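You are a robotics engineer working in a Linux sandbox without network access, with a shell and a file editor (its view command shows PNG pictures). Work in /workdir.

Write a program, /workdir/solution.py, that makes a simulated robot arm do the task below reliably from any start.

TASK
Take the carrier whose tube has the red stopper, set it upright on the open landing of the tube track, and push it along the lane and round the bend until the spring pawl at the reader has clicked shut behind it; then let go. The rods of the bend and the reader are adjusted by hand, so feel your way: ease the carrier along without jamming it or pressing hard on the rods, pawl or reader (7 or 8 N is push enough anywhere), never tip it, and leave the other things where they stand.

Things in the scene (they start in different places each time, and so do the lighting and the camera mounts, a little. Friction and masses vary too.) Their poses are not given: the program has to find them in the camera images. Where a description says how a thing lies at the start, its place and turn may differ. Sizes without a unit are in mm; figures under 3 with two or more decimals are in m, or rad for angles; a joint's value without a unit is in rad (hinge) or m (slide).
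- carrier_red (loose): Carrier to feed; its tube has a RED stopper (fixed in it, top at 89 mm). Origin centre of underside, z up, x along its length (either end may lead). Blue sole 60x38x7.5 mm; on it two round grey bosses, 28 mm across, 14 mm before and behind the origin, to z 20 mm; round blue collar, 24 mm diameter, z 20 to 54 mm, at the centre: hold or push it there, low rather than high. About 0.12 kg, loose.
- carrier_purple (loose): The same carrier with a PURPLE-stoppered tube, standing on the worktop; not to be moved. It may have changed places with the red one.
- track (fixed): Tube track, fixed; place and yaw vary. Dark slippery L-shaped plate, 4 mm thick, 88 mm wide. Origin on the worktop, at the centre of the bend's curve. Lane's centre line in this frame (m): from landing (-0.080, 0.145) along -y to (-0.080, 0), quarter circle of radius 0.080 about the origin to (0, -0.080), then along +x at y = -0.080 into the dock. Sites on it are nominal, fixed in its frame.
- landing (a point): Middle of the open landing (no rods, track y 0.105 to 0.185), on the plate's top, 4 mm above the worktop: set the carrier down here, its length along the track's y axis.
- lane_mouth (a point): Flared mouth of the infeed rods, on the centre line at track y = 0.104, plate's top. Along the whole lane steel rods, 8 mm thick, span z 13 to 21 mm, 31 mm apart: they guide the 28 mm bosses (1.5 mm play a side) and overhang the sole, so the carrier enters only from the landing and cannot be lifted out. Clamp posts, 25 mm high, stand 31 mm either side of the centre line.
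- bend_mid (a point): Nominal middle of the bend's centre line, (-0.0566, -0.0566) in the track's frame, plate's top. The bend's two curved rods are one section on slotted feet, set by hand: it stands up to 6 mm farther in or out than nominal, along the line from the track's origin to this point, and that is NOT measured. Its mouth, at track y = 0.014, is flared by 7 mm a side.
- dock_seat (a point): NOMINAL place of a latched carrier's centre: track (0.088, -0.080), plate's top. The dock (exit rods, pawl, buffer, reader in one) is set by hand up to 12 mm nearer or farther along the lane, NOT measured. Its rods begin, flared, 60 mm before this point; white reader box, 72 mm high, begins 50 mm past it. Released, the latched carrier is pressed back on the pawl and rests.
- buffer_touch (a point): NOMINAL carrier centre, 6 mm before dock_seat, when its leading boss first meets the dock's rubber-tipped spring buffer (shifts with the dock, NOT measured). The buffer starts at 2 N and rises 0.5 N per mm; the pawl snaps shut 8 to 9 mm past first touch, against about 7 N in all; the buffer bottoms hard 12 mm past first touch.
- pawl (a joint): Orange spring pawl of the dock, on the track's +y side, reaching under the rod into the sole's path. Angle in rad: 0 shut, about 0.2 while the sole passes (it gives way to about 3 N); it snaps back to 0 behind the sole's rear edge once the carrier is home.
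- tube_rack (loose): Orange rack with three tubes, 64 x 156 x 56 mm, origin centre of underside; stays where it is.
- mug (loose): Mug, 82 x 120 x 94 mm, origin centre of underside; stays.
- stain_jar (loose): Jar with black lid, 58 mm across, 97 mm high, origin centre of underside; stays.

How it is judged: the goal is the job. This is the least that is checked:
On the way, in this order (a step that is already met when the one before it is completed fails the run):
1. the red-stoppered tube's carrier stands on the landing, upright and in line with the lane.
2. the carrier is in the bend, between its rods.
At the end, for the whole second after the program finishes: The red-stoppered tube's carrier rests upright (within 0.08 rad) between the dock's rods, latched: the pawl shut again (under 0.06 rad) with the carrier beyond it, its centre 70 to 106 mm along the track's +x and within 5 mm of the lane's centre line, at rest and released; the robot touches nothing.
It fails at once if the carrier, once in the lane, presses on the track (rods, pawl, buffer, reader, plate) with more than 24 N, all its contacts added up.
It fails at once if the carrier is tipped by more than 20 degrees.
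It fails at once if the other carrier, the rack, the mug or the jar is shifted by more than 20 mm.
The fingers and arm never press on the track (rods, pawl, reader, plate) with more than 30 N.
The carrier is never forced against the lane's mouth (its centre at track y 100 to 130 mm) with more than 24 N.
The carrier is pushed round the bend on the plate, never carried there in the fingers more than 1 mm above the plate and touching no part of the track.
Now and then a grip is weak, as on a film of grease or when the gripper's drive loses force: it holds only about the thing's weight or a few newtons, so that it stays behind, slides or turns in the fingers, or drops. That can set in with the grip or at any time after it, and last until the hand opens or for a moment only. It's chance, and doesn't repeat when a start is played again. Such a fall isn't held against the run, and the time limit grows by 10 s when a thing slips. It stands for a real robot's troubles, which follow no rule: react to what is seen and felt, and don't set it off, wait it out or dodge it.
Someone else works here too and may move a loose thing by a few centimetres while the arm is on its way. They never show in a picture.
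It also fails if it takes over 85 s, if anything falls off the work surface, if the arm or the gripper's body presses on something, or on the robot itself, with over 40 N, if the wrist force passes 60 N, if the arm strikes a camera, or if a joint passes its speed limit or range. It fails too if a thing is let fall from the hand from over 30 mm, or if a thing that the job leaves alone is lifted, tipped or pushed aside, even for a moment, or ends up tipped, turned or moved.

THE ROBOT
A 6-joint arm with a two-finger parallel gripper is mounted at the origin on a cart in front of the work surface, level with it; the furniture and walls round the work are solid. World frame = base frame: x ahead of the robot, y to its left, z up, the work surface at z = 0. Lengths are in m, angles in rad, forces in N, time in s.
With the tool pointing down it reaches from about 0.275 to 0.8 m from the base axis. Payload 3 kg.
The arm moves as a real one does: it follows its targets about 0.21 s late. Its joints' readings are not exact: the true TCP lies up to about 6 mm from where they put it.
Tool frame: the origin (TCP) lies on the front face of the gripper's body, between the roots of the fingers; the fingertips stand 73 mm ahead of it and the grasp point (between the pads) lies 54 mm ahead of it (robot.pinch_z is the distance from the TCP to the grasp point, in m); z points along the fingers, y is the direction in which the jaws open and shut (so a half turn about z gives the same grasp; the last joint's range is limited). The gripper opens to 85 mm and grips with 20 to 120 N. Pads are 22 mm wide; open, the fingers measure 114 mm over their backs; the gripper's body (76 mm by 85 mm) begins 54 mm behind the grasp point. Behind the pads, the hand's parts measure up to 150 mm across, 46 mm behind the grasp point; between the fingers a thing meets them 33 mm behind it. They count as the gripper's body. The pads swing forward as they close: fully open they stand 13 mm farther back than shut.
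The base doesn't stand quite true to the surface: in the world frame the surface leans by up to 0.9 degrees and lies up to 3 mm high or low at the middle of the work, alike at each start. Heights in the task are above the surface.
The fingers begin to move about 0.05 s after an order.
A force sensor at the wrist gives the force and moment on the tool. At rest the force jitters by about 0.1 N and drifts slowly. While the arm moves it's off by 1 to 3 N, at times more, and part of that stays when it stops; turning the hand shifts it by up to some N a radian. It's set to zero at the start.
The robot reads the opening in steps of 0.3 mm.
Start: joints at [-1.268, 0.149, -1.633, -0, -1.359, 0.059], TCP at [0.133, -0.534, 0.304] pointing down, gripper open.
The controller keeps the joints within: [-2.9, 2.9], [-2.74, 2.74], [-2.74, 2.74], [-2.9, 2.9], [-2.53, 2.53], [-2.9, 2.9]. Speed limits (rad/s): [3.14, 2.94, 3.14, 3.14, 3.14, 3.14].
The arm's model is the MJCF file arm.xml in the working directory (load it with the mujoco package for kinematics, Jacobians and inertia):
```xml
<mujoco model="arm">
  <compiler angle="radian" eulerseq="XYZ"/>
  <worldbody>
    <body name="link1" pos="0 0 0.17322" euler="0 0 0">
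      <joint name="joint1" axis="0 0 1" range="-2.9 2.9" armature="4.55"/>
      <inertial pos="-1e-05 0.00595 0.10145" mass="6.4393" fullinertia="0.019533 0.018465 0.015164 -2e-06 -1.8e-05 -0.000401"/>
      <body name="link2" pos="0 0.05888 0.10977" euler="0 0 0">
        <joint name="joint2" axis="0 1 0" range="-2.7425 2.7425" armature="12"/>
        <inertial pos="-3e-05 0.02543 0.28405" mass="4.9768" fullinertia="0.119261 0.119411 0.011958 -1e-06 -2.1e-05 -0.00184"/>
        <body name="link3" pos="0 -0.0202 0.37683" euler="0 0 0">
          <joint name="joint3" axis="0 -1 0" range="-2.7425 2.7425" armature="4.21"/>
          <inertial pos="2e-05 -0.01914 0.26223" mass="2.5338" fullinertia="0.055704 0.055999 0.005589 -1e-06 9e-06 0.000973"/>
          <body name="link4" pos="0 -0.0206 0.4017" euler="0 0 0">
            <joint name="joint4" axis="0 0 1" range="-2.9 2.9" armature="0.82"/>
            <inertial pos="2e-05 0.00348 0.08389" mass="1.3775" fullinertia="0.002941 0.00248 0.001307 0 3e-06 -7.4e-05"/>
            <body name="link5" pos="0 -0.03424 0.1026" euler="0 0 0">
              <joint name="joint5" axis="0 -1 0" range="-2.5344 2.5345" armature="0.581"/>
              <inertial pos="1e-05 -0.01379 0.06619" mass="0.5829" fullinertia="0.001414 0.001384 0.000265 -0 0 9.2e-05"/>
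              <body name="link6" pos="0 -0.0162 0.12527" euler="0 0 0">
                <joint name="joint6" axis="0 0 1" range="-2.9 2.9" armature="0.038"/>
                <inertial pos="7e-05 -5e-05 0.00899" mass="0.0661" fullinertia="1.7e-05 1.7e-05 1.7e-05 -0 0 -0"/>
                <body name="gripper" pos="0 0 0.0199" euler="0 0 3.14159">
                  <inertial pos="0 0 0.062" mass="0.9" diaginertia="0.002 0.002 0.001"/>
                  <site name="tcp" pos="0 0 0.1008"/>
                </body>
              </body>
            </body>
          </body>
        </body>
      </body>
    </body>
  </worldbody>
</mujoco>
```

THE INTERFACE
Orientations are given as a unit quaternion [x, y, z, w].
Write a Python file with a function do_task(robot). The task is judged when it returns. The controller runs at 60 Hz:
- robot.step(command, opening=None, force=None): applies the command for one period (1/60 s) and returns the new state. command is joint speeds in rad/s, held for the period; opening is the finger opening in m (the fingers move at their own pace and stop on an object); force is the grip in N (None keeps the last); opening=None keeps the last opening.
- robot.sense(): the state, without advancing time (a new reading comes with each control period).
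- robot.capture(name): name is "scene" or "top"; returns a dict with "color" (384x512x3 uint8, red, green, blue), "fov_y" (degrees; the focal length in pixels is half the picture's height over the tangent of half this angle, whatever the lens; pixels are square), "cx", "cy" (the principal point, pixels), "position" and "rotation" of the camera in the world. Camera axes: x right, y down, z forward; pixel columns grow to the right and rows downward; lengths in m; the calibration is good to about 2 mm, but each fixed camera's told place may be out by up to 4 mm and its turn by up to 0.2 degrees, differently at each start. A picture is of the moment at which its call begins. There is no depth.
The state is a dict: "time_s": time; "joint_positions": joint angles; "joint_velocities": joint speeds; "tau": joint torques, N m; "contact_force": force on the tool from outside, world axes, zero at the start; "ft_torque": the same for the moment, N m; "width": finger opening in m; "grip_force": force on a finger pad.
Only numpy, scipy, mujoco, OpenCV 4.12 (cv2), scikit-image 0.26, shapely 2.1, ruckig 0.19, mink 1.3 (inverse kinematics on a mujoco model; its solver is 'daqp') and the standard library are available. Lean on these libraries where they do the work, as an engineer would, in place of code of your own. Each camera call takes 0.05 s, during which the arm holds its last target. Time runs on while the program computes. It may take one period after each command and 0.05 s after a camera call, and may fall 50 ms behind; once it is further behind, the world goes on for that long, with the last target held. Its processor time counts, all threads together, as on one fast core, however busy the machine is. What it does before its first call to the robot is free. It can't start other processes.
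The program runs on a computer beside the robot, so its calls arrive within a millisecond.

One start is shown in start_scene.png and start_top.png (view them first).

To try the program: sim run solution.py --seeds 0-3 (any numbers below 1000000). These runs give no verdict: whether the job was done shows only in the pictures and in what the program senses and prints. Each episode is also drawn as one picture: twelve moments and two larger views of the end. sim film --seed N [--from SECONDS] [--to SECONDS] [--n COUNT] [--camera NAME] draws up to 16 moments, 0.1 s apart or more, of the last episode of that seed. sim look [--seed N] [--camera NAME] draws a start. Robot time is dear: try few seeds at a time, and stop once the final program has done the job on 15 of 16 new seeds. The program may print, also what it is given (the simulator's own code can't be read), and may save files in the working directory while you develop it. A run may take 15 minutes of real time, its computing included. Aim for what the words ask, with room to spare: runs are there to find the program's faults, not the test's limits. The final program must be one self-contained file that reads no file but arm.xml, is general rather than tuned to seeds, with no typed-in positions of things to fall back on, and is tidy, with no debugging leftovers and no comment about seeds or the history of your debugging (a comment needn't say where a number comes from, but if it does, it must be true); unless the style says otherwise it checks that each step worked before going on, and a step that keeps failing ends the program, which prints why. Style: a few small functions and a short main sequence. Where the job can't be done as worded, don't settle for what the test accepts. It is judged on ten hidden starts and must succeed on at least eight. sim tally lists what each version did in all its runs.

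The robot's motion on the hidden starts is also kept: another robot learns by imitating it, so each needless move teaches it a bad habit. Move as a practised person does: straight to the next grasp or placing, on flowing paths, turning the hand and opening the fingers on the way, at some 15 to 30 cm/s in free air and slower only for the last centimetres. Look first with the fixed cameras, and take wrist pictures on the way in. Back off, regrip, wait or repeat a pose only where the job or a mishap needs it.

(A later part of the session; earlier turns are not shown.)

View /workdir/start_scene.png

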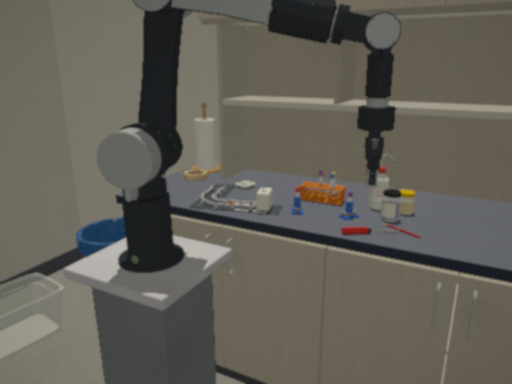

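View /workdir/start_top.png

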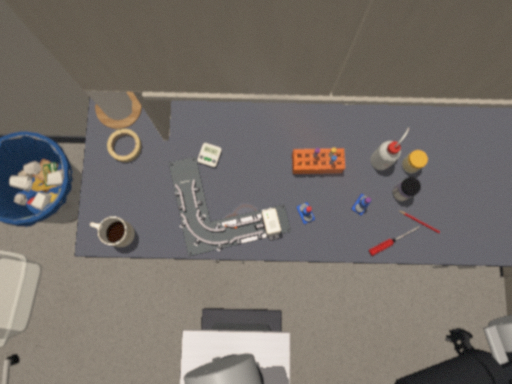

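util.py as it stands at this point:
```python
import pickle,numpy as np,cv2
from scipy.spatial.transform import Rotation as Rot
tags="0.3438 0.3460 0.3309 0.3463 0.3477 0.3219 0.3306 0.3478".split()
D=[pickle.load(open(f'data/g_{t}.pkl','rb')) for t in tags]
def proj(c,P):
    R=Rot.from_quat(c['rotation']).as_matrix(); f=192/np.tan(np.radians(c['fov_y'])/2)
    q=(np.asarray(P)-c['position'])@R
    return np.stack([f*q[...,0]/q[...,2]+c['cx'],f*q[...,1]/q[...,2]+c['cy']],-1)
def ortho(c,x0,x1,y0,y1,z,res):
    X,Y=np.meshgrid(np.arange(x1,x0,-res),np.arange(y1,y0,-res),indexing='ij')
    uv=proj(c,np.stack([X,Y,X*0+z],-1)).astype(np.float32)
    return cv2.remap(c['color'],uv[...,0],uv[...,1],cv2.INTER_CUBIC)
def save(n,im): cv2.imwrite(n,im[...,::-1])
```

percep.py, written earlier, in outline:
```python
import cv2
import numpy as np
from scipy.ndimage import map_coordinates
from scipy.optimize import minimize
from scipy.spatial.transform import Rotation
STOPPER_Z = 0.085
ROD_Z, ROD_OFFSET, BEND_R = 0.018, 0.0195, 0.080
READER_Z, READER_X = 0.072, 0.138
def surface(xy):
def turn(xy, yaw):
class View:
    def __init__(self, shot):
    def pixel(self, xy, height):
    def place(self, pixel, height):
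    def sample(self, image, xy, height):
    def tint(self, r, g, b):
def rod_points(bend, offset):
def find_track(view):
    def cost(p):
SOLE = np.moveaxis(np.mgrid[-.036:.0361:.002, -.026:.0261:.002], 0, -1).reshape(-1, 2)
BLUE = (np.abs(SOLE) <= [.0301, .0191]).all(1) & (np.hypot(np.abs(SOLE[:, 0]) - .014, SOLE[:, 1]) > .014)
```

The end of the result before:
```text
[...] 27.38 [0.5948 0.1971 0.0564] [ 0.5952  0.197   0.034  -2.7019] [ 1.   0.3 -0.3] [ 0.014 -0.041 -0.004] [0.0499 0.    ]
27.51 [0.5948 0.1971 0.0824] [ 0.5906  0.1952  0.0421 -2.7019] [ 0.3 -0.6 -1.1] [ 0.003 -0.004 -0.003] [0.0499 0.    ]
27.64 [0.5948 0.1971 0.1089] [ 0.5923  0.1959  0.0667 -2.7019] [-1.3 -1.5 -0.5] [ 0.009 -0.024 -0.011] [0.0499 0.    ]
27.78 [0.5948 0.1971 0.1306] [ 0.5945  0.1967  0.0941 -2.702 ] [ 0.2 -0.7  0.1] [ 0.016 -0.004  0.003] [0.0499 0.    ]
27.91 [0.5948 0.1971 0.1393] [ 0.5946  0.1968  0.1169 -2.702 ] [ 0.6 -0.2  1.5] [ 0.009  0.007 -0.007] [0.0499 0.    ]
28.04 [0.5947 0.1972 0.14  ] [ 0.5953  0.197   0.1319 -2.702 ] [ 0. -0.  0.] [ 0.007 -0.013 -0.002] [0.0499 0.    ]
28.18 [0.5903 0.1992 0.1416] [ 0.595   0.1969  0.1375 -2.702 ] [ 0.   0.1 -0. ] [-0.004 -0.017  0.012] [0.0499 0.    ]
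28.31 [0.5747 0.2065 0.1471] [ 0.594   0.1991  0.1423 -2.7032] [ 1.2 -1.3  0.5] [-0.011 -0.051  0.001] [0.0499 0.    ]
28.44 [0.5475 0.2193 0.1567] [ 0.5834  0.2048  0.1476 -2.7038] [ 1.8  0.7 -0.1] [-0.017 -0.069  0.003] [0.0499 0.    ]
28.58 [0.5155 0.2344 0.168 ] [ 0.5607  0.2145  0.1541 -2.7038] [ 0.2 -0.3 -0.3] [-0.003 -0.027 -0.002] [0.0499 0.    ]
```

```bash
cd /workdir; cat > p3.py <<'E'
from util import *
import percep
from percep import *
from scipy.optimize import least_squares
import time
cv2.setNumThreads(1)
percep.surface=lambda xy: 0.0085-np.asarray(xy)@[0.0119,0.0059]
RING=np.c_[np.cos(np.arange(16)*np.pi/8),np.sin(np.arange(16)*np.pi/8)]
SOLEC=np.array([[1,1],[1,-1],[-1,-1],[-1,1]])*[.03,.019]
PARTS=[(SOLEC,0,.0075,1),(RING*.014+[.014,0],.0075,.02,0),(RING*.014-[.014,0],.0075,.02,0),(RING*.012,.02,.054,1),(RING*.007,.054,.089,0)]
S=8
def render(view,p,corner,shape,sig):
    im=np.zeros((shape[0]*S,shape[1]*S),np.uint8)
    for o,z0,z1,b in PARTS:
        xy=turn(o,p[2])+p[:2]
        uv=(np.vstack([view.pixel(xy,z0),view.pixel(xy,z1)])-corner+.5)*S-.5
        cv2.fillConvexPoly(im,cv2.convexHull(np.int32(uv*16)),255*b,cv2.LINE_8,4)
    return cv2.GaussianBlur(cv2.resize(im.astype(np.float32)/255,shape[::-1],interpolation=cv2.INTER_AREA),(0,0),sig)
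def fit(view,p0,sig=.9):
    corner=view.pixel(p0[:2],.03).astype(int)-20
    b=view.tint(-.5,-.5,1)[corner[1]:corner[1]+40,corner[0]:corner[0]+40]
    b=np.maximum(b-np.median(b),0)
    def res(p):
        r=render(view,p,corner,b.shape,sig)
        return (r*(r*b).sum()/(r*r).sum()-b).ravel()
    cost=lambda p:(res(p)**2).sum()
    best=None
    for da in (0,):
        x0=p0+[0,0,da]
        r=minimize(cost,x0,method='Nelder-Mead',options=dict(initial_simplex=np.vstack([x0,x0+np.diag([.008,.008,.3])]),xatol=2e-3,fatol=1e-4))
        if best is None or r.fun<best.fun: best=r
    return best.x,b,render(view,best.x,corner,b.shape,sig),best.nfev
out=[]
for d in D:
    top=View(d['top'][0]); _,xy,a,_=find_carrier(top,(1,-1,0))[0]; p0=np.r_[xy,a]
    for k in (0,1):
        v=View(d['scene'][k]); t=time.time(); p,b,r,n=fit(v,p0+[0,0,.3*(2*k-1)])
        ray=xy-v.origin[:2]; az=np.arctan2(ray[1],ray[0])
        print(np.round(turn(p[:2]-xy,-az)*1e3,1),np.degrees(p[2]-a).round(1),np.degrees(a-az).round(),n,round(time.time()-t,2))
    out.append(np.vstack([np.clip(b*700,0,255),r*255]))
cv2.imwrite('pics/m.png',cv2.resize(np.hstack(out),None,fx=5,fy=5,interpolation=cv2.INTER_NEAREST))
E
python p3.py
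```

View /workdir/pics/m.png

```text
[-5.2 -2.1] -1.7 43.0 104 0.04
[-5.2 -2. ] -2.6 43.0 96 0.03
[-3.7 -8. ] -4.0 129.0 101 0.04
[-3.6 -7.8] -5.1 129.0 108 0.04
[-8.8  3.9] -1.2 13.0 111 0.04
[-9.3  3.7] -1.6 13.0 116 0.04
[-1.1  4.3] -0.4 -11.0 89 0.04
[-0.5  4.3] -0.1 -11.0 96 0.03
[ 2.8 -2. ] 0.8 2.0 93 0.05
[ 3.2 -2.1] 1.5 2.0 102 0.06
[-0.7 -1.4] 7.3 68.0 85 0.04
[-1.1 -1.2] 9.7 68.0 87 0.05
[3.7 2.3] 2.2 1.0 84 0.05
[3.6 2.4] 2.1 1.0 90 0.06
[-11.5  -1.7] 1.9 -15.0 110 0.05
[-11.5  -1.7] 1.7 -15.0 100 0.04
[ WARN:0@2.464] global loadsave.cpp:1063 imwrite_ Unsupported depth image for selected encoder is fallbacked to CV_8U.
```

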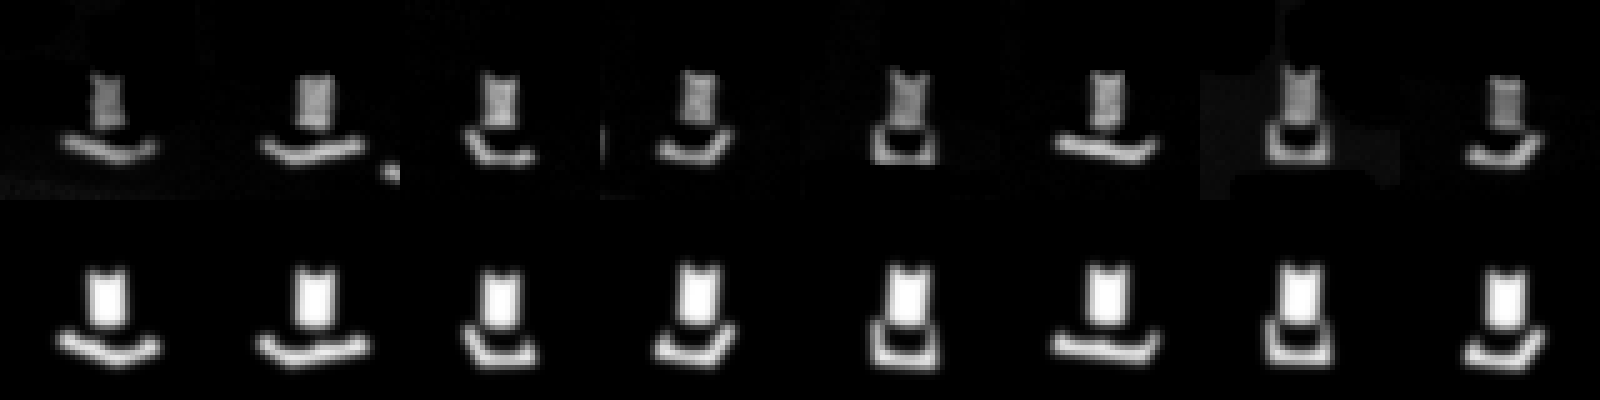

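```bash
cd /workdir; cat > solution.py <<'E'
"""Feed the red-stoppered carrier along the tube track until the pawl has latched it.

The hand grips the collar low, sets the carrier on the landing and loosens its fingers, so
that the rear pad pushes and the rods steer. A pose is (x, y, z, yaw): the point between the
fingertips and the heading of the line along which the jaws open. Units are m, rad, N and s.
"""
from collections import deque, namedtuple

import cv2
import mink
import mujoco
import numpy as np
from ruckig import InputParameter, Ruckig, Trajectory
from scipy.ndimage import gaussian_filter1d, map_coordinates
from scipy.optimize import minimize
from scipy.spatial.transform import Rotation

DT, LAG, TCP_TO_TIP = 1 / 60, 0.21, 0.073
TRAVEL_SPEED, LANE_SPEED, LATCH_SPEED = 0.26, 0.04, 0.007
OPEN, LOOSE, ON_COLLAR, EMPTY, GRIP_FORCE = 0.048, 0.028, 0.020, 0.006, 25
GRIP_Z, CLEAR_Z, CARRY_Z = 0.032, 0.115, 0.155  # fingertips above what the carrier stands on
PLATE_Z, ROD_Z, READER_Z, STOPPER_Z = 0.004, 0.018, 0.072, 0.085
BEND_R, LANDING_Y, BUFFER_X, READER_X = 0.080, 0.143, 0.082, 0.138
TRIES = 4

Track = namedtuple("Track", "origin yaw bend dock")


class Failure(Exception):
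    """A step that cannot be made to work."""


def surface(xy):
    """Height of the worktop in the base frame, a plane through three fingertip touches."""
    return 0.0085 - np.asarray(xy)[..., :2] @ [0.0119, 0.0059]


def above(xy, height, yaw):
    return np.array([xy[0], xy[1], surface(xy) + height, yaw])


def turn(xy, yaw):
    c, s = np.cos(yaw), np.sin(yaw)
    return np.asarray(xy) @ np.array([[c, s], [-s, c]])


def nearest(yaw, reference):
    """The heading, give or take half turns, that lies closest to the reference."""
    return reference + (yaw - reference + np.pi / 2) % np.pi - np.pi / 2


def refine(cost, start, steps):
    options = dict(initial_simplex=np.vstack([start, start + np.diag(steps)]), xatol=2e-3, fatol=2e-5)
    fit = minimize(cost, start, method="Nelder-Mead", options=options)
    return fit.x, -fit.fun


# ---------------------------------------------------------------- seeing

class View:
    """A picture with its camera; points are given by xy and their height above the worktop."""

    def __init__(self, shot):
        self.rgb = shot["color"].astype(np.float32)
        self.origin = np.asarray(shot["position"])
        self.axes = Rotation.from_quat(shot["rotation"]).as_matrix()
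        self.focal = len(self.rgb) / 2 / np.tan(np.radians(shot["fov_y"]) / 2)
        self.centre = np.array([shot["cx"], shot["cy"]])
        r, g, b = cv2.split(self.rgb)
        self.grey = (r + g + b) / 3 + 10
        self.red, self.blue = (r - np.maximum(g, b)) / self.grey, (b - (r + g) / 2) / self.grey

    def pixel(self, xy, height):
        p = (np.concatenate([xy, (surface(xy) + height)[..., None]], -1) - self.origin) @ self.axes
        return self.focal * p[..., :2] / p[..., 2:] + self.centre

    def place(self, pixel, height):
        ray, xy = self.axes @ np.append((pixel - self.centre) / self.focal, 1), self.origin[:2]
        for _ in range(3):
            xy = self.origin[:2] + ray[:2] * (surface(xy) + height - self.origin[2]) / ray[2]
        return xy

    def sample(self, image, xy, height):
        return map_coordinates(image, np.moveaxis(self.pixel(xy, height), -1, 0)[::-1], order=1)


def lane_edges(bend, offset):
    """Points of the track's frame that lie `offset` to either side of the lane's centre line."""
    y, x = np.arange(0.024, 0.1, 0.003), np.arange(0.066, 0.116, 0.003)
    angle, flare = np.radians(np.arange(188, 272, 2.5)), 0.38 * np.maximum(y - 0.080, 0)
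    return np.vstack([part for side in (-1, 1) for part in (
        np.c_[side * (offset + flare) - BEND_R, y],
        np.c_[np.cos(angle), np.sin(angle)] * (BEND_R + side * offset) - bend / np.sqrt(2),
        np.c_[x, np.full_like(x, side * offset - BEND_R)])])


def find_track(view):
    """Match the bright rods in the top view, then read the dock's shift off the reader's edge."""
    light = cv2.GaussianBlur(np.log(view.rgb.min(2) + 20), (0, 0), 0.5)
    ridges = np.clip(light - cv2.GaussianBlur(light, (0, 0), 2.5), -0.1, 0.1)
    cell, half, guesses = 0.004, 42, []
    grid = np.moveaxis(np.mgrid[0.15:0.95:cell, -0.65:0.65:cell], 0, -1)
    plan = view.sample(ridges, grid, ROD_Z)
    for yaw in np.radians(np.arange(0, 360, 4)):
        rods = np.zeros((2 * half + 1,) * 2, np.float32)
        rods[tuple(np.round(turn(lane_edges(0, 0.0195), yaw) / cell + half).astype(int).T)] = 1
        match = cv2.matchTemplate(plan, cv2.GaussianBlur(rods / rods.sum(), (0, 0), 1), cv2.TM_CCORR)
        _, score, _, (j, i) = cv2.minMaxLoc(match)
        guesses.append((score, *grid[i + half, j + half], yaw, 0))

    def cost(p):
        rods, floor = (view.sample(light, turn(lane_edges(p[3], offset), p[2]) + p[:2], ROD_Z)
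                       for offset in (0.018, 0.013))
        return np.mean(floor - rods)

    (x, y, yaw, bend), contrast = refine(cost, np.array(max(guesses)[1:]), [0.003, 0.003, 0.03, 0.003])
    if contrast < 0.1:
        raise Failure("the track is not to be seen")
    shifts = np.arange(-0.016, 0.016, 0.0002)
    edge = np.stack(np.broadcast_arrays(READER_X + shifts[:, None], np.linspace(-0.105, -0.055, 12)), -1)
    lid, gap = (view.sample(view.grey, turn(edge + [d, 0], yaw) + [x, y], READER_Z) for d in (0.003, -0.003))
    return Track(np.array([x, y]), yaw, bend, shifts[np.argmax((lid - gap).mean(1))])


RING = np.array([turn([1, 0], a) for a in np.arange(16) * np.pi / 8])
CARRIER_PARTS = [  # outline, bottom, top, whether blue
    (np.array([[1, 1], [1, -1], [-1, -1], [-1, 1]]) * [0.030, 0.019], 0, 0.0075, True),
    (0.014 * (RING + [1, 0]), 0.0075, 0.020, False), (0.014 * (RING - [1, 0]), 0.0075, 0.020, False),
    (0.012 * RING, 0.020, 0.054, True), (0.008 * RING, 0.054, 0.089, False)]


def carrier_match(view, carrier, size=32, fine=8):
    """Correlation of the picture's blue with the blue of a carrier drawn at (x, y, yaw)."""
    u, v = corner = np.round(view.pixel(carrier[:2], 0.025)).astype(int) - size // 2
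    seen = view.blue[max(v, 0):v + size, max(u, 0):u + size]
    if seen.shape != (size, size):
        return 0.0
    drawn = np.zeros((size * fine,) * 2, np.uint8)
    for outline, bottom, top, blue in CARRIER_PARTS:
        xy = turn(outline, carrier[2]) + carrier[:2]
        uv = (np.vstack([view.pixel(xy, bottom), view.pixel(xy, top)]) - corner + 0.5) * fine - 0.5
        cv2.fillConvexPoly(drawn, cv2.convexHull(np.int32(uv * 16)), 255 * blue, shift=4)
    drawn = cv2.resize(np.float32(drawn), (size, size), interpolation=cv2.INTER_AREA)
    seen = np.maximum(seen - np.median(seen), 0)
    return cv2.matchTemplate(seen, cv2.GaussianBlur(drawn, (0, 0), 0.8), cv2.TM_CCOEFF_NORMED).item()


def fit_carrier(view, guesses):
    """Refine the best of the guesses; returns (x, y, yaw) and how well it matches."""
    start = max(guesses, key=lambda guess: carrier_match(view, guess))
    return refine(lambda p: -carrier_match(view, p), np.array(start), [0.004, 0.004, 0.2])


def find_carrier(view):
    """The upright carrier under one of the stopper-sized red spots of the top view."""
    _, _, stats, centres = cv2.connectedComponentsWithStats(np.uint8(view.red > 0.4))
    spots = [view.place(c, STOPPER_Z) for c, area in zip(centres, stats[:, cv2.CC_STAT_AREA]) if 8 < area < 60]
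    if spots:
        carrier, match = fit_carrier(view, [np.append(xy, k * np.pi / 9) for xy in spots for k in range(9)])
        if match > 0.75:
            return carrier
    raise Failure("no upright carrier with a red stopper is to be seen")


def carrier_shift(before, now, carrier):
    """How far the carrier has moved between two scene views, or None if they cannot tell."""
    u, v = before.pixel(carrier[:2], 0.025).astype(int)
    patches = (np.maximum(view.blue[v - 12:v + 12, u - 12:u + 12], 0.3) for view in (before, now))
    if cv2.matchTemplate(*patches, cv2.TM_CCOEFF_NORMED).item() > 0.92:
        return np.zeros(3)
    old, old_match = fit_carrier(before, [carrier])
    new, new_match = fit_carrier(now, [old + [*(reach * way), 0] for reach in (0.015, 0.03, 0.045) for way in RING])
    red = now.sample(now.red, new[None, :2], STOPPER_Z - 0.003).item() > 0.4
    return new - old if red and min(old_match, new_match) > 0.85 else None


# ---------------------------------------------------------------- moving

class Arm:
    """Moves the hand, pointing down, by straight strokes that overlap into flowing paths."""

    def __init__(self, robot):
        model = mujoco.MjModel.from_xml_path("arm.xml")
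        self.robot, self.state, self.opening = robot, robot.sense(), None
        self.target, self.actual = (mink.Configuration(model, self.state["joint_positions"]) for _ in range(2))
        self.task = mink.FrameTask("tcp", "site", position_cost=1.0, orientation_cost=0.3)
        self.limits = [mink.ConfigurationLimit(model),
                       mink.VelocityLimit(model, {f"joint{k}": 2.4 for k in range(1, 7)})]
        self.forces = deque([self.state["contact_force"]], maxlen=15)
        self.goal, self.strokes = np.zeros(4), []
        self.goal = self.pose()

    def pose(self):
        self.actual.update(self.state["joint_positions"])
        tcp = self.actual.get_transform_frame_to_world("tcp", "site").as_matrix()
        yaw = np.arctan2(tcp[1, 1], tcp[0, 1])
        return np.append(tcp[:3, 3] + TCP_TO_TIP * tcp[:3, 2], yaw)

    def force(self, periods=3):
        return np.mean(list(self.forces)[-periods:], 0)

    def look(self, camera):
        return View(self.robot.capture(camera))

    def setpoint(self):
        return self.goal - sum(stroke[0] for stroke in self.strokes)

    def time_left(self):
        return DT * max(map(len, self.strokes), default=0)

    def aim(self, goal, speed):
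        """Add a jerk-limited stroke from the last goal to this one."""
        delta = goal - self.goal
        length = max(np.linalg.norm(delta[:3]), 0.15 * abs(delta[3]), 1e-4)
        ask, plan = InputParameter(1), Trajectory(1)
        ask.target_position, ask.max_velocity, ask.max_acceleration, ask.max_jerk = [length], [speed], [0.8], [5]
        Ruckig(1).calculate(ask, plan)
        self.strokes.append([delta * (1 - plan.at_time(t)[0][0] / length) for t in np.arange(0, plan.duration, DT)])
        self.goal = np.array(goal)

    def stop(self, here=False):
        """Drop the strokes; `here` also takes back the lead of the target over the hand."""
        self.goal, self.strokes = self.setpoint(), []
        if here:
            self.goal[:3] = self.pose()[:3]

    def step(self):
        pose = self.setpoint()
        self.strokes = [stroke[1:] for stroke in self.strokes if len(stroke) > 1]
        c, s = np.cos(pose[3]), np.sin(pose[3])
        down = mink.SO3.from_matrix(np.array([[-s, c, 0], [c, s, 0], [0, 0, -1]]))
        self.task.set_target(mink.SE3.from_rotation_and_translation(down, pose[:3] + [0, 0, TCP_TO_TIP]))
        speeds = mink.solve_ik(self.target, [self.task], DT, "daqp", 1e-6, limits=self.limits)
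        self.target.integrate_inplace(speeds, DT)
        self.state = self.robot.step(speeds, self.opening, GRIP_FORCE)
        self.forces.append(self.state["contact_force"])

    def run(self, until=lambda: False, early=0.0):
        """Step until `early` s before the strokes end (after, if negative); True if `until` came first."""
        for _ in range(round((self.time_left() - early) / DT)):
            self.step()
            if until():
                return True
        return False

    def rise(self, height, speed):
        self.aim(above(self.goal, height, self.goal[3]), speed)

    def height(self):
        pose = self.pose()
        return pose[2] - surface(pose)


def lower(arm, height, speed, threshold, early=0.0):
    """Go straight down to a height, and stop if the hand meets something; True if it did."""
    rest = arm.force(15)[2]
    arm.rise(height, speed)
    met = arm.run(lambda: arm.force(2)[2] - rest > threshold, early)
    if met:
        arm.stop(here=True)
    return met


# ---------------------------------------------------------------- the steps of the job

def grasp(arm, top, lane_yaw):
    """Grip the carrier's collar along its length; True if the collar is in the fingers."""
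    before, carrier = arm.look("scene"), find_carrier(top)
    carrier[2] = nearest(carrier[2], lane_yaw)
    arm.opening = OPEN
    arm.aim(np.array([*carrier[:2], arm.goal[2], carrier[2]]), TRAVEL_SPEED)
    arm.run(early=0.1 + (arm.height() - CLEAR_Z) / 0.12)
    arm.rise(GRIP_Z + 0.02, 0.12)
    arm.run(lambda: arm.setpoint()[2] < surface(carrier) + CLEAR_Z - 0.008)
    shift = carrier_shift(before, arm.look("scene"), carrier)
    if shift is None or shift.any():
        arm.stop()
        if shift is None:
            return False
        carrier += shift
        arm.aim(above(carrier, CLEAR_Z, carrier[2]), 0.15)
        arm.run(early=0.1)
        arm.rise(GRIP_Z + 0.02, 0.12)
    rest = arm.force(15)[2]
    arm.run(lambda: arm.force(2)[2] - rest > 5, early=0.2)
    if lower(arm, GRIP_Z, 0.06, 4, early=-0.15):
        return False
    return close(arm)


def close(arm):
    arm.opening = 0.0
    arm.run(lambda: arm.state["grip_force"] > 0.8 * GRIP_FORCE, early=-0.6)
    arm.run(early=-0.05)
    return ON_COLLAR < arm.state["width"] < LOOSE


def set_down(arm, floor):
    """Lower the carrier until it is felt to stand, however far it has slid, and loosen the fingers."""
    stands = lower(arm, floor + GRIP_Z + 0.003, 0.035, 3, early=0.08) or lower(arm, floor + GRIP_Z - 0.005, 0.008, 2, -LAG)
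    arm.opening = LOOSE
    return stands


def carry(arm, landing):
    """Lift the carrier over the clutter and stand it on the landing."""
    arm.rise(CARRY_Z, 0.18)
    arm.run(early=0.4)
    arm.aim(np.array([*landing[:2], arm.goal[2], landing[3]]), TRAVEL_SPEED)
    arm.run(early=0.7)
    arm.rise(PLATE_Z + GRIP_Z + 0.025, 0.13)
    arm.run(early=0.15)
    return set_down(arm, PLATE_Z)


def lane_path(track):
    """Hand poses every millimetre from the landing to the buffer's first touch."""
    angle = np.linspace(np.pi, 1.5 * np.pi, 40)
    bend = BEND_R * np.c_[np.cos(angle), np.sin(angle)] - track.bend / np.sqrt(2)
    corners = np.vstack([[-BEND_R, LANDING_Y + 0.04], [-BEND_R, 0.020], bend, bend[-1] + [0.010, 0],
                         [0.045 + track.dock, -BEND_R], [BUFFER_X + track.dock + 0.04, -BEND_R]])
    along = np.append(0, np.cumsum(np.linalg.norm(np.diff(corners, axis=0), axis=1)))
    line = np.c_[tuple(np.interp(np.arange(0, along[-1], 0.001), along, c) for c in corners.T)]
    xy = turn(gaussian_filter1d(line, 12, axis=0, mode="nearest"), track.yaw) + track.origin
    dx, dy = np.gradient(xy, axis=0).T
    return np.c_[xy, surface(xy) + PLATE_Z + GRIP_Z, np.unwrap(np.arctan2(dy, dx))][40:-40]


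def push_along(arm, path, heading):
    """Push the carrier along the path, yielding sideways to the rods and slowing when it drags."""
    rest, place, speed, aside = arm.force()[:2], 0.0, 0.0, 0.0
    marks, deadline = np.arange(len(path)) * 0.001, arm.state["time_s"] + 30
    while place < marks[-1]:
        drag, side = turn(arm.force()[:2] - rest, -np.interp(place - LAG * speed, marks, heading)) * [-1, 1]
        if np.hypot(drag, side) < 2:
            rest = rest + (arm.force()[:2] - rest) * DT / 1.0
        wanted = min(LANE_SPEED, LATCH_SPEED + 2 * (marks[-1] - place)) * np.clip((7 - drag) / 3.5, -0.5, 1)
        speed = min(wanted, speed + 0.15 * DT)
        place += speed * DT
        aside += (0.003 * (side - np.clip(side, -2.5, 2.5)) - 0.3 * aside) * DT
        pose = np.array([np.interp(place, marks, c) for c in path.T])
        arm.goal = pose + [*turn([0, aside], np.interp(place, marks, heading)), 0, 0]
        arm.step()
        if arm.state["time_s"] > deadline:
            raise Failure("the carrier is stuck in the lane")


def latch(arm, heading):
    ahead = np.append(turn([1, 0], heading), [0, 0])
    rest = arm.force(15)
    arm.aim(arm.goal + 0.035 * ahead, LATCH_SPEED)
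    arm.run(lambda: (rest - arm.force()) @ ahead[:3] > 8.5)
    arm.stop(here=True)
    arm.run(early=-0.3)
    arm.aim(arm.goal - 0.014 * ahead, 0.012)
    arm.run(early=-0.2)


def do_task(robot):
    arm = Arm(robot)
    try:
        top = arm.look("top")
        track = find_track(top)
        path = lane_path(track)
        heading = path[:, 3].copy()
        path[:, 3] += nearest(heading[0], arm.goal[3]) - heading[0]
        if not grasp(arm, top, path[0, 3]):
            raise Failure("no grasp")
        if not carry(arm, path[0]):
            raise Failure("no set down")
        arm.aim(path[0], 0.02)
        arm.run(early=-0.1)
        push_along(arm, path[:-8], heading[:-8])
        latch(arm, heading[-1])
        arm.opening = 0.04
        arm.rise(CLEAR_Z + 0.02, 0.15)
        arm.run(early=-0.3)
    except Failure as reason:
        print("Stopped:", reason)
E
cat > devtail.py <<'E'

import pickle
class _Log:
    def __init__(s,r): s.r=r; s.rows=[]; s.pics=[]; s.notes=[]
    def sense(s): return s.r.sense()
    def capture(s,n):
        c=s.r.capture(n); s.pics.append(dict(c,name=n,t=s.r.sense()['time_s'])); return c
    def step(s,*a): return s.r.step(*a)
_task=do_task
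_step=Arm.step
def _logged(self):
    sp=self.setpoint(); _step(self); st=self.state
    self.robot.rows.append(np.r_[st['time_s'],sp,self.pose(),st['contact_force'],st['ft_torque'],st['width'],st['grip_force'],st['joint_positions']])
Arm.step=_logged
_L=[]
def _wrap(name):
    f=globals()[name]
    def g(*a,**k):
        t=_L[0].sense()['time_s']; r=f(*a,**k); t1=_L[0].sense()['time_s']
        _L[0].notes.append((name,t,t1,tuple(r) if name=='find_track' else r))
        print('%s %.2f-%.2f'%(name,t,t1), np.round(np.hstack(r),4) if isinstance(r,(tuple,np.ndarray)) else r); return r
    globals()[name]=g
for _n in 'find_track find_carrier carrier_shift grasp carry set_down push_along latch grip_turn'.split():
    if _n in globals(): _wrap(_n)
def do_task(robot):
    np.set_printoptions(suppress=True)
    L=_Log(robot); _L[:]=[L]
    try: _task(L)
    finally:
        tag='%.4f'%L.pics[0]['position'][0]; print('tag',tag)
        pickle.dump((np.array(L.rows),L.pics,L.notes),open('data/run_%s.pkl'%tag,'wb'))
E
cat > p4.py <<'E'
from util import *
from solution import *
import time
np.set_printoptions(suppress=True,linewidth=200,precision=4)
cv2.setNumThreads(1)
shots=[d['top'][0] for d in D]
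for s in range(3,43):
    c=dict(D[0]['top'][0]); c['color']=cv2.imread(f'pics/look_{s}.png')[...,::-1]; shots.append(c)
for n,c in enumerate(shots):
    t=time.time(); v=View(c); T=find_track(v); t1=time.time(); p=find_carrier(v); t2=time.time()
    print(n,np.hstack(T),p,'%.2f  %.2f %.2f'%(carrier_match(v,p),t1-t,t2-t1))
for k,t in enumerate(tags[:3]):
    L,pics=pickle.load(open(f'data/probe_{t}.pkl','rb'))
    sc=[p for p in pics if p['position'][2]<1]; p=find_carrier(View(pics[0])); b=View(D[k]['scene'][0]); n=View(sc[0]); t=time.time()
    print(carrier_shift(b,n,p),time.time()-t, fit_carrier(b,[p])[1],fit_carrier(n,[p])[1])
for d in D:
    p=find_carrier(View(d['top'][0])); print(fit_carrier(View(d['scene'][0]),[p]),p)
E
python p4.py
```

```text
0 [0.5426 0.0801 5.07   0.0056 0.0114] [ 0.4241 -0.1217  1.2434] 0.96  0.27 0.17
1 [ 0.5064  0.1004  5.159  -0.002  -0.0026] [ 0.4767 -0.2944  2.5552] 0.97  0.17 0.14
2 [ 0.5096  0.0456  5.1618 -0.0039  0.0004] [ 0.4948 -0.2445  0.5797] 0.95  0.18 0.24
3 [ 0.5008  0.0919  4.8391 -0.0021 -0.0022] [ 0.4589 -0.3187  0.1131] 0.95  0.19 0.22
4 [ 0.4974  0.0628  5.1523  0.0012 -0.0058] [ 0.4874 -0.4264  0.2724] 0.95  0.13 0.19
5 [ 0.5167  0.014   4.8901 -0.0054 -0.004 ] [ 0.4739 -0.3314  1.4548] 0.95  0.14 0.16
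6 [0.4997 0.0652 5.1816 0.0009 0.0092] [ 0.5146 -0.4048  0.268 ] 0.95  0.14 0.17
7 [ 0.5147  0.1362  4.873  -0.0023  0.0104] [ 0.4874 -0.3376  0.0448] 0.95  0.15 0.12
8 [ 0.5062  0.0783  5.0801 -0.0001 -0.0022] [ 0.432  -0.2135  0.5901] 0.95  0.13 0.14
9 [ 0.522   0.0606  5.147   0.0037 -0.0076] [ 0.5064 -0.2684  0.6863] 0.92  0.14 0.13
10 [ 0.5238  0.0567  5.2162 -0.0022 -0.0148] [ 0.4348 -0.2817  1.7914] 0.97  0.15 0.13
11 [ 0.4997  0.0633  5.1298  0.0047 -0.0128] [ 0.5417 -0.254   0.2009] 0.95  0.13 0.20
12 [ 0.5467  0.0775  4.9454 -0.0019  0.0034] [ 0.5776 -0.281  -0.1124] 0.97  0.18 0.17
13 [ 0.5358  0.1042  5.0191 -0.0007 -0.0098] [ 0.5805 -0.3535  0.642 ] 0.96  0.18 0.22
14 [ 0.5025  0.1005  5.0495 -0.0031  0.008 ] [ 0.5124 -0.215   1.6943] 0.95  0.17 0.18
15 [ 0.5139  0.0618  5.102   0.0006 -0.0144] [ 0.437  -0.1971  0.6972] 0.96  0.13 0.17
16 [ 0.5209  0.0869  4.9058 -0.0037 -0.0068] [ 0.4876 -0.1953  0.0085] 0.97  0.15 0.19
17 [ 0.5016 -0.003   4.9227  0.0012 -0.0064] [ 0.536  -0.3796  2.5518] 0.96  0.14 0.17
18 [0.5053 0.0972 5.1396 0.0015 0.009 ] [ 0.4526 -0.259   0.2839] 0.95  0.15 0.17
19 [ 0.5026  0.0875  5.116  -0.0024 -0.0116] [ 0.4313 -0.3167  0.0614] 0.98  0.15 0.19
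20 [ 0.5059  0.0676  4.9544 -0.0047  0.0024] [ 0.4393 -0.2234  0.535 ] 0.96  0.16 0.17
21 [ 0.5789  0.1047  5.0853  0.0017 -0.0066] [ 0.5452 -0.2953  1.1744] 0.95  0.15 0.13
22 [ 0.5359  0.0688  5.0668 -0.0016 -0.0112] [ 0.4685 -0.3556  1.7041] 0.96  0.13 0.16
23 [ 0.5297  0.1363  5.1121 -0.0054 -0.01  ] [ 0.4903 -0.2493  0.332 ] 0.96  0.13 0.17
24 [ 0.5008  0.1286  5.1346 -0.0001  0.0042] [ 0.4946 -0.3608  0.1368] 0.92  0.15 0.17
25 [ 0.5324  0.0524  5.0596 -0.0048 -0.0136] [ 0.516  -0.3678  0.0331] 0.96  0.15 0.16
26 [ 0.5166  0.0469  4.8603  0.0008 -0.0148] [ 0.5742 -0.1184  0.7789] 0.95  0.14 0.13
27 [0.5312 0.05   5.086  0.0028 0.0004] [ 0.4807 -0.2464  1.6386] 0.95  0.15 0.17
28 [0.5224 0.0819 5.1465 0.0022 0.0014] [ 0.5155 -0.2215  0.6944] 0.95  0.15 0.18
29 [ 0.5106  0.1007  4.9924 -0.005   0.0036] [ 0.5897 -0.3733  0.3241] 0.94  0.15 0.17
30 [ 0.5324  0.1333  4.9518 -0.0015 -0.0006] [ 0.4945 -0.1729  0.1271] 0.96  0.15 0.17
31 [0.5368 0.0978 4.8552 0.0043 0.0034] [ 0.5342 -0.3354 -0.1636] 0.96  0.18 0.26
32 [0.5162 0.1003 5.1001 0.0026 0.006 ] [ 0.4391 -0.2345  0.571 ] 0.94  0.16 0.16
33 [0.5536 0.0601 5.0491 0.0021 0.004 ] [ 0.5316 -0.3339  1.9934] 0.97  0.14 0.20
34 [ 0.5122  0.1272  5.1921 -0.0046 -0.0078] [ 0.4942 -0.3047  1.7938] 0.97  0.14 0.17
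35 [ 0.5181  0.0424  5.149  -0.0018  0.0008] [ 0.6251 -0.2941  1.3352] 0.97  0.15 0.19
36 [0.5714 0.1244 5.0778 0.0005 0.003 ] [ 0.6029 -0.2044  0.8591] 0.96  0.17 0.19
37 [0.5041 0.0596 5.1153 0.0035 0.0084] [ 0.5158 -0.3792  2.3835] 0.97  0.16 0.13
38 [ 0.5565  0.122   4.9806 -0.0045 -0.011 ] [ 0.5427 -0.2302  1.5444] 0.96  0.12 0.14
39 [ 0.5812  0.0365  4.8741  0.002  -0.0078] [ 0.548  -0.3171  0.0228] 0.96  0.17 0.17
40 [0.5249 0.115  5.1066 0.0039 0.0018] [ 0.4812 -0.2141  2.9512] 0.96  0.14 0.13
41 [0.5131 0.1002 4.9296 0.0056 0.0018] [ 0.4291 -0.2077  0.5134] 0.97  0.13 0.15
42 [ 0.5121  0.0598  5.1028 -0.0021  0.0052] [ 0.4943 -0.2396  0.1294] 0.97  0.14 0.13
43 [ 0.5391  0.0553  5.1668 -0.0021 -0.0134] [ 0.588  -0.2999  0.3868] 0.96  0.13 0.14
44 [ 0.5352  0.0853  4.9737  0.0023 -0.0034] [ 0.4478 -0.2298  1.7285] 0.97  0.12 0.21
45 [ 0.5697  0.1219  5.1565 -0.0042 -0.0102] [ 0.4775 -0.2907  0.6677] 0.96  0.23 0.20
46 [0.51   0.1013 5.1536 0.0045 0.001 ] [ 0.5587 -0.3574  0.3889] 0.94  0.22 0.22
47 [ 0.4906  0.0838  5.0249 -0.0052  0.0066] [ 0.452  -0.2389  0.4239] 0.96  0.22 0.21
[-0.004  -0.0022 -0.0045] 0.4786980152130127 0.9299015402793884 0.9513999223709106
[0. 0. 0.] 0.0011610984802246094 0.9491502046585083 0.9452519416809082
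[ 0.0166 -0.0091 -0.0035] 0.46719861030578613 0.9719385504722595 0.9565277099609375
(array([ 0.4206, -0.1261,  1.2054]), np.float64(0.9299015402793884)) [ 0.4241 -0.1217  1.2434]
(array([ 0.4756, -0.301 ,  2.5199]), np.float64(0.9491502046585083)) [ 0.4767 -0.2944  2.5552]
(array([ 0.4846, -0.2434,  0.5782]), np.float64(0.9719385504722595)) [ 0.4948 -0.2445  0.5797]
(array([ 0.4572, -0.3128,  0.1304]), np.float64(0.9526301026344299)) [ 0.4589 -0.3187  0.1131]
(array([ 0.4915, -0.425 ,  0.2904]), np.float64(0.9374855160713196)) [ 0.4874 -0.4264  0.2724]
(array([ 0.4742, -0.3301,  1.6156]), np.float64(0.9292049407958984)) [ 0.4739 -0.3314  1.4548]
(array([ 0.5179, -0.3995,  0.292 ]), np.float64(0.9614807963371277)) [ 0.5146 -0.4048  0.268 ]
(array([ 0.4764, -0.3401,  0.0845]), np.float64(0.9312815070152283)) [ 0.4874 -0.3376  0.0448]
```

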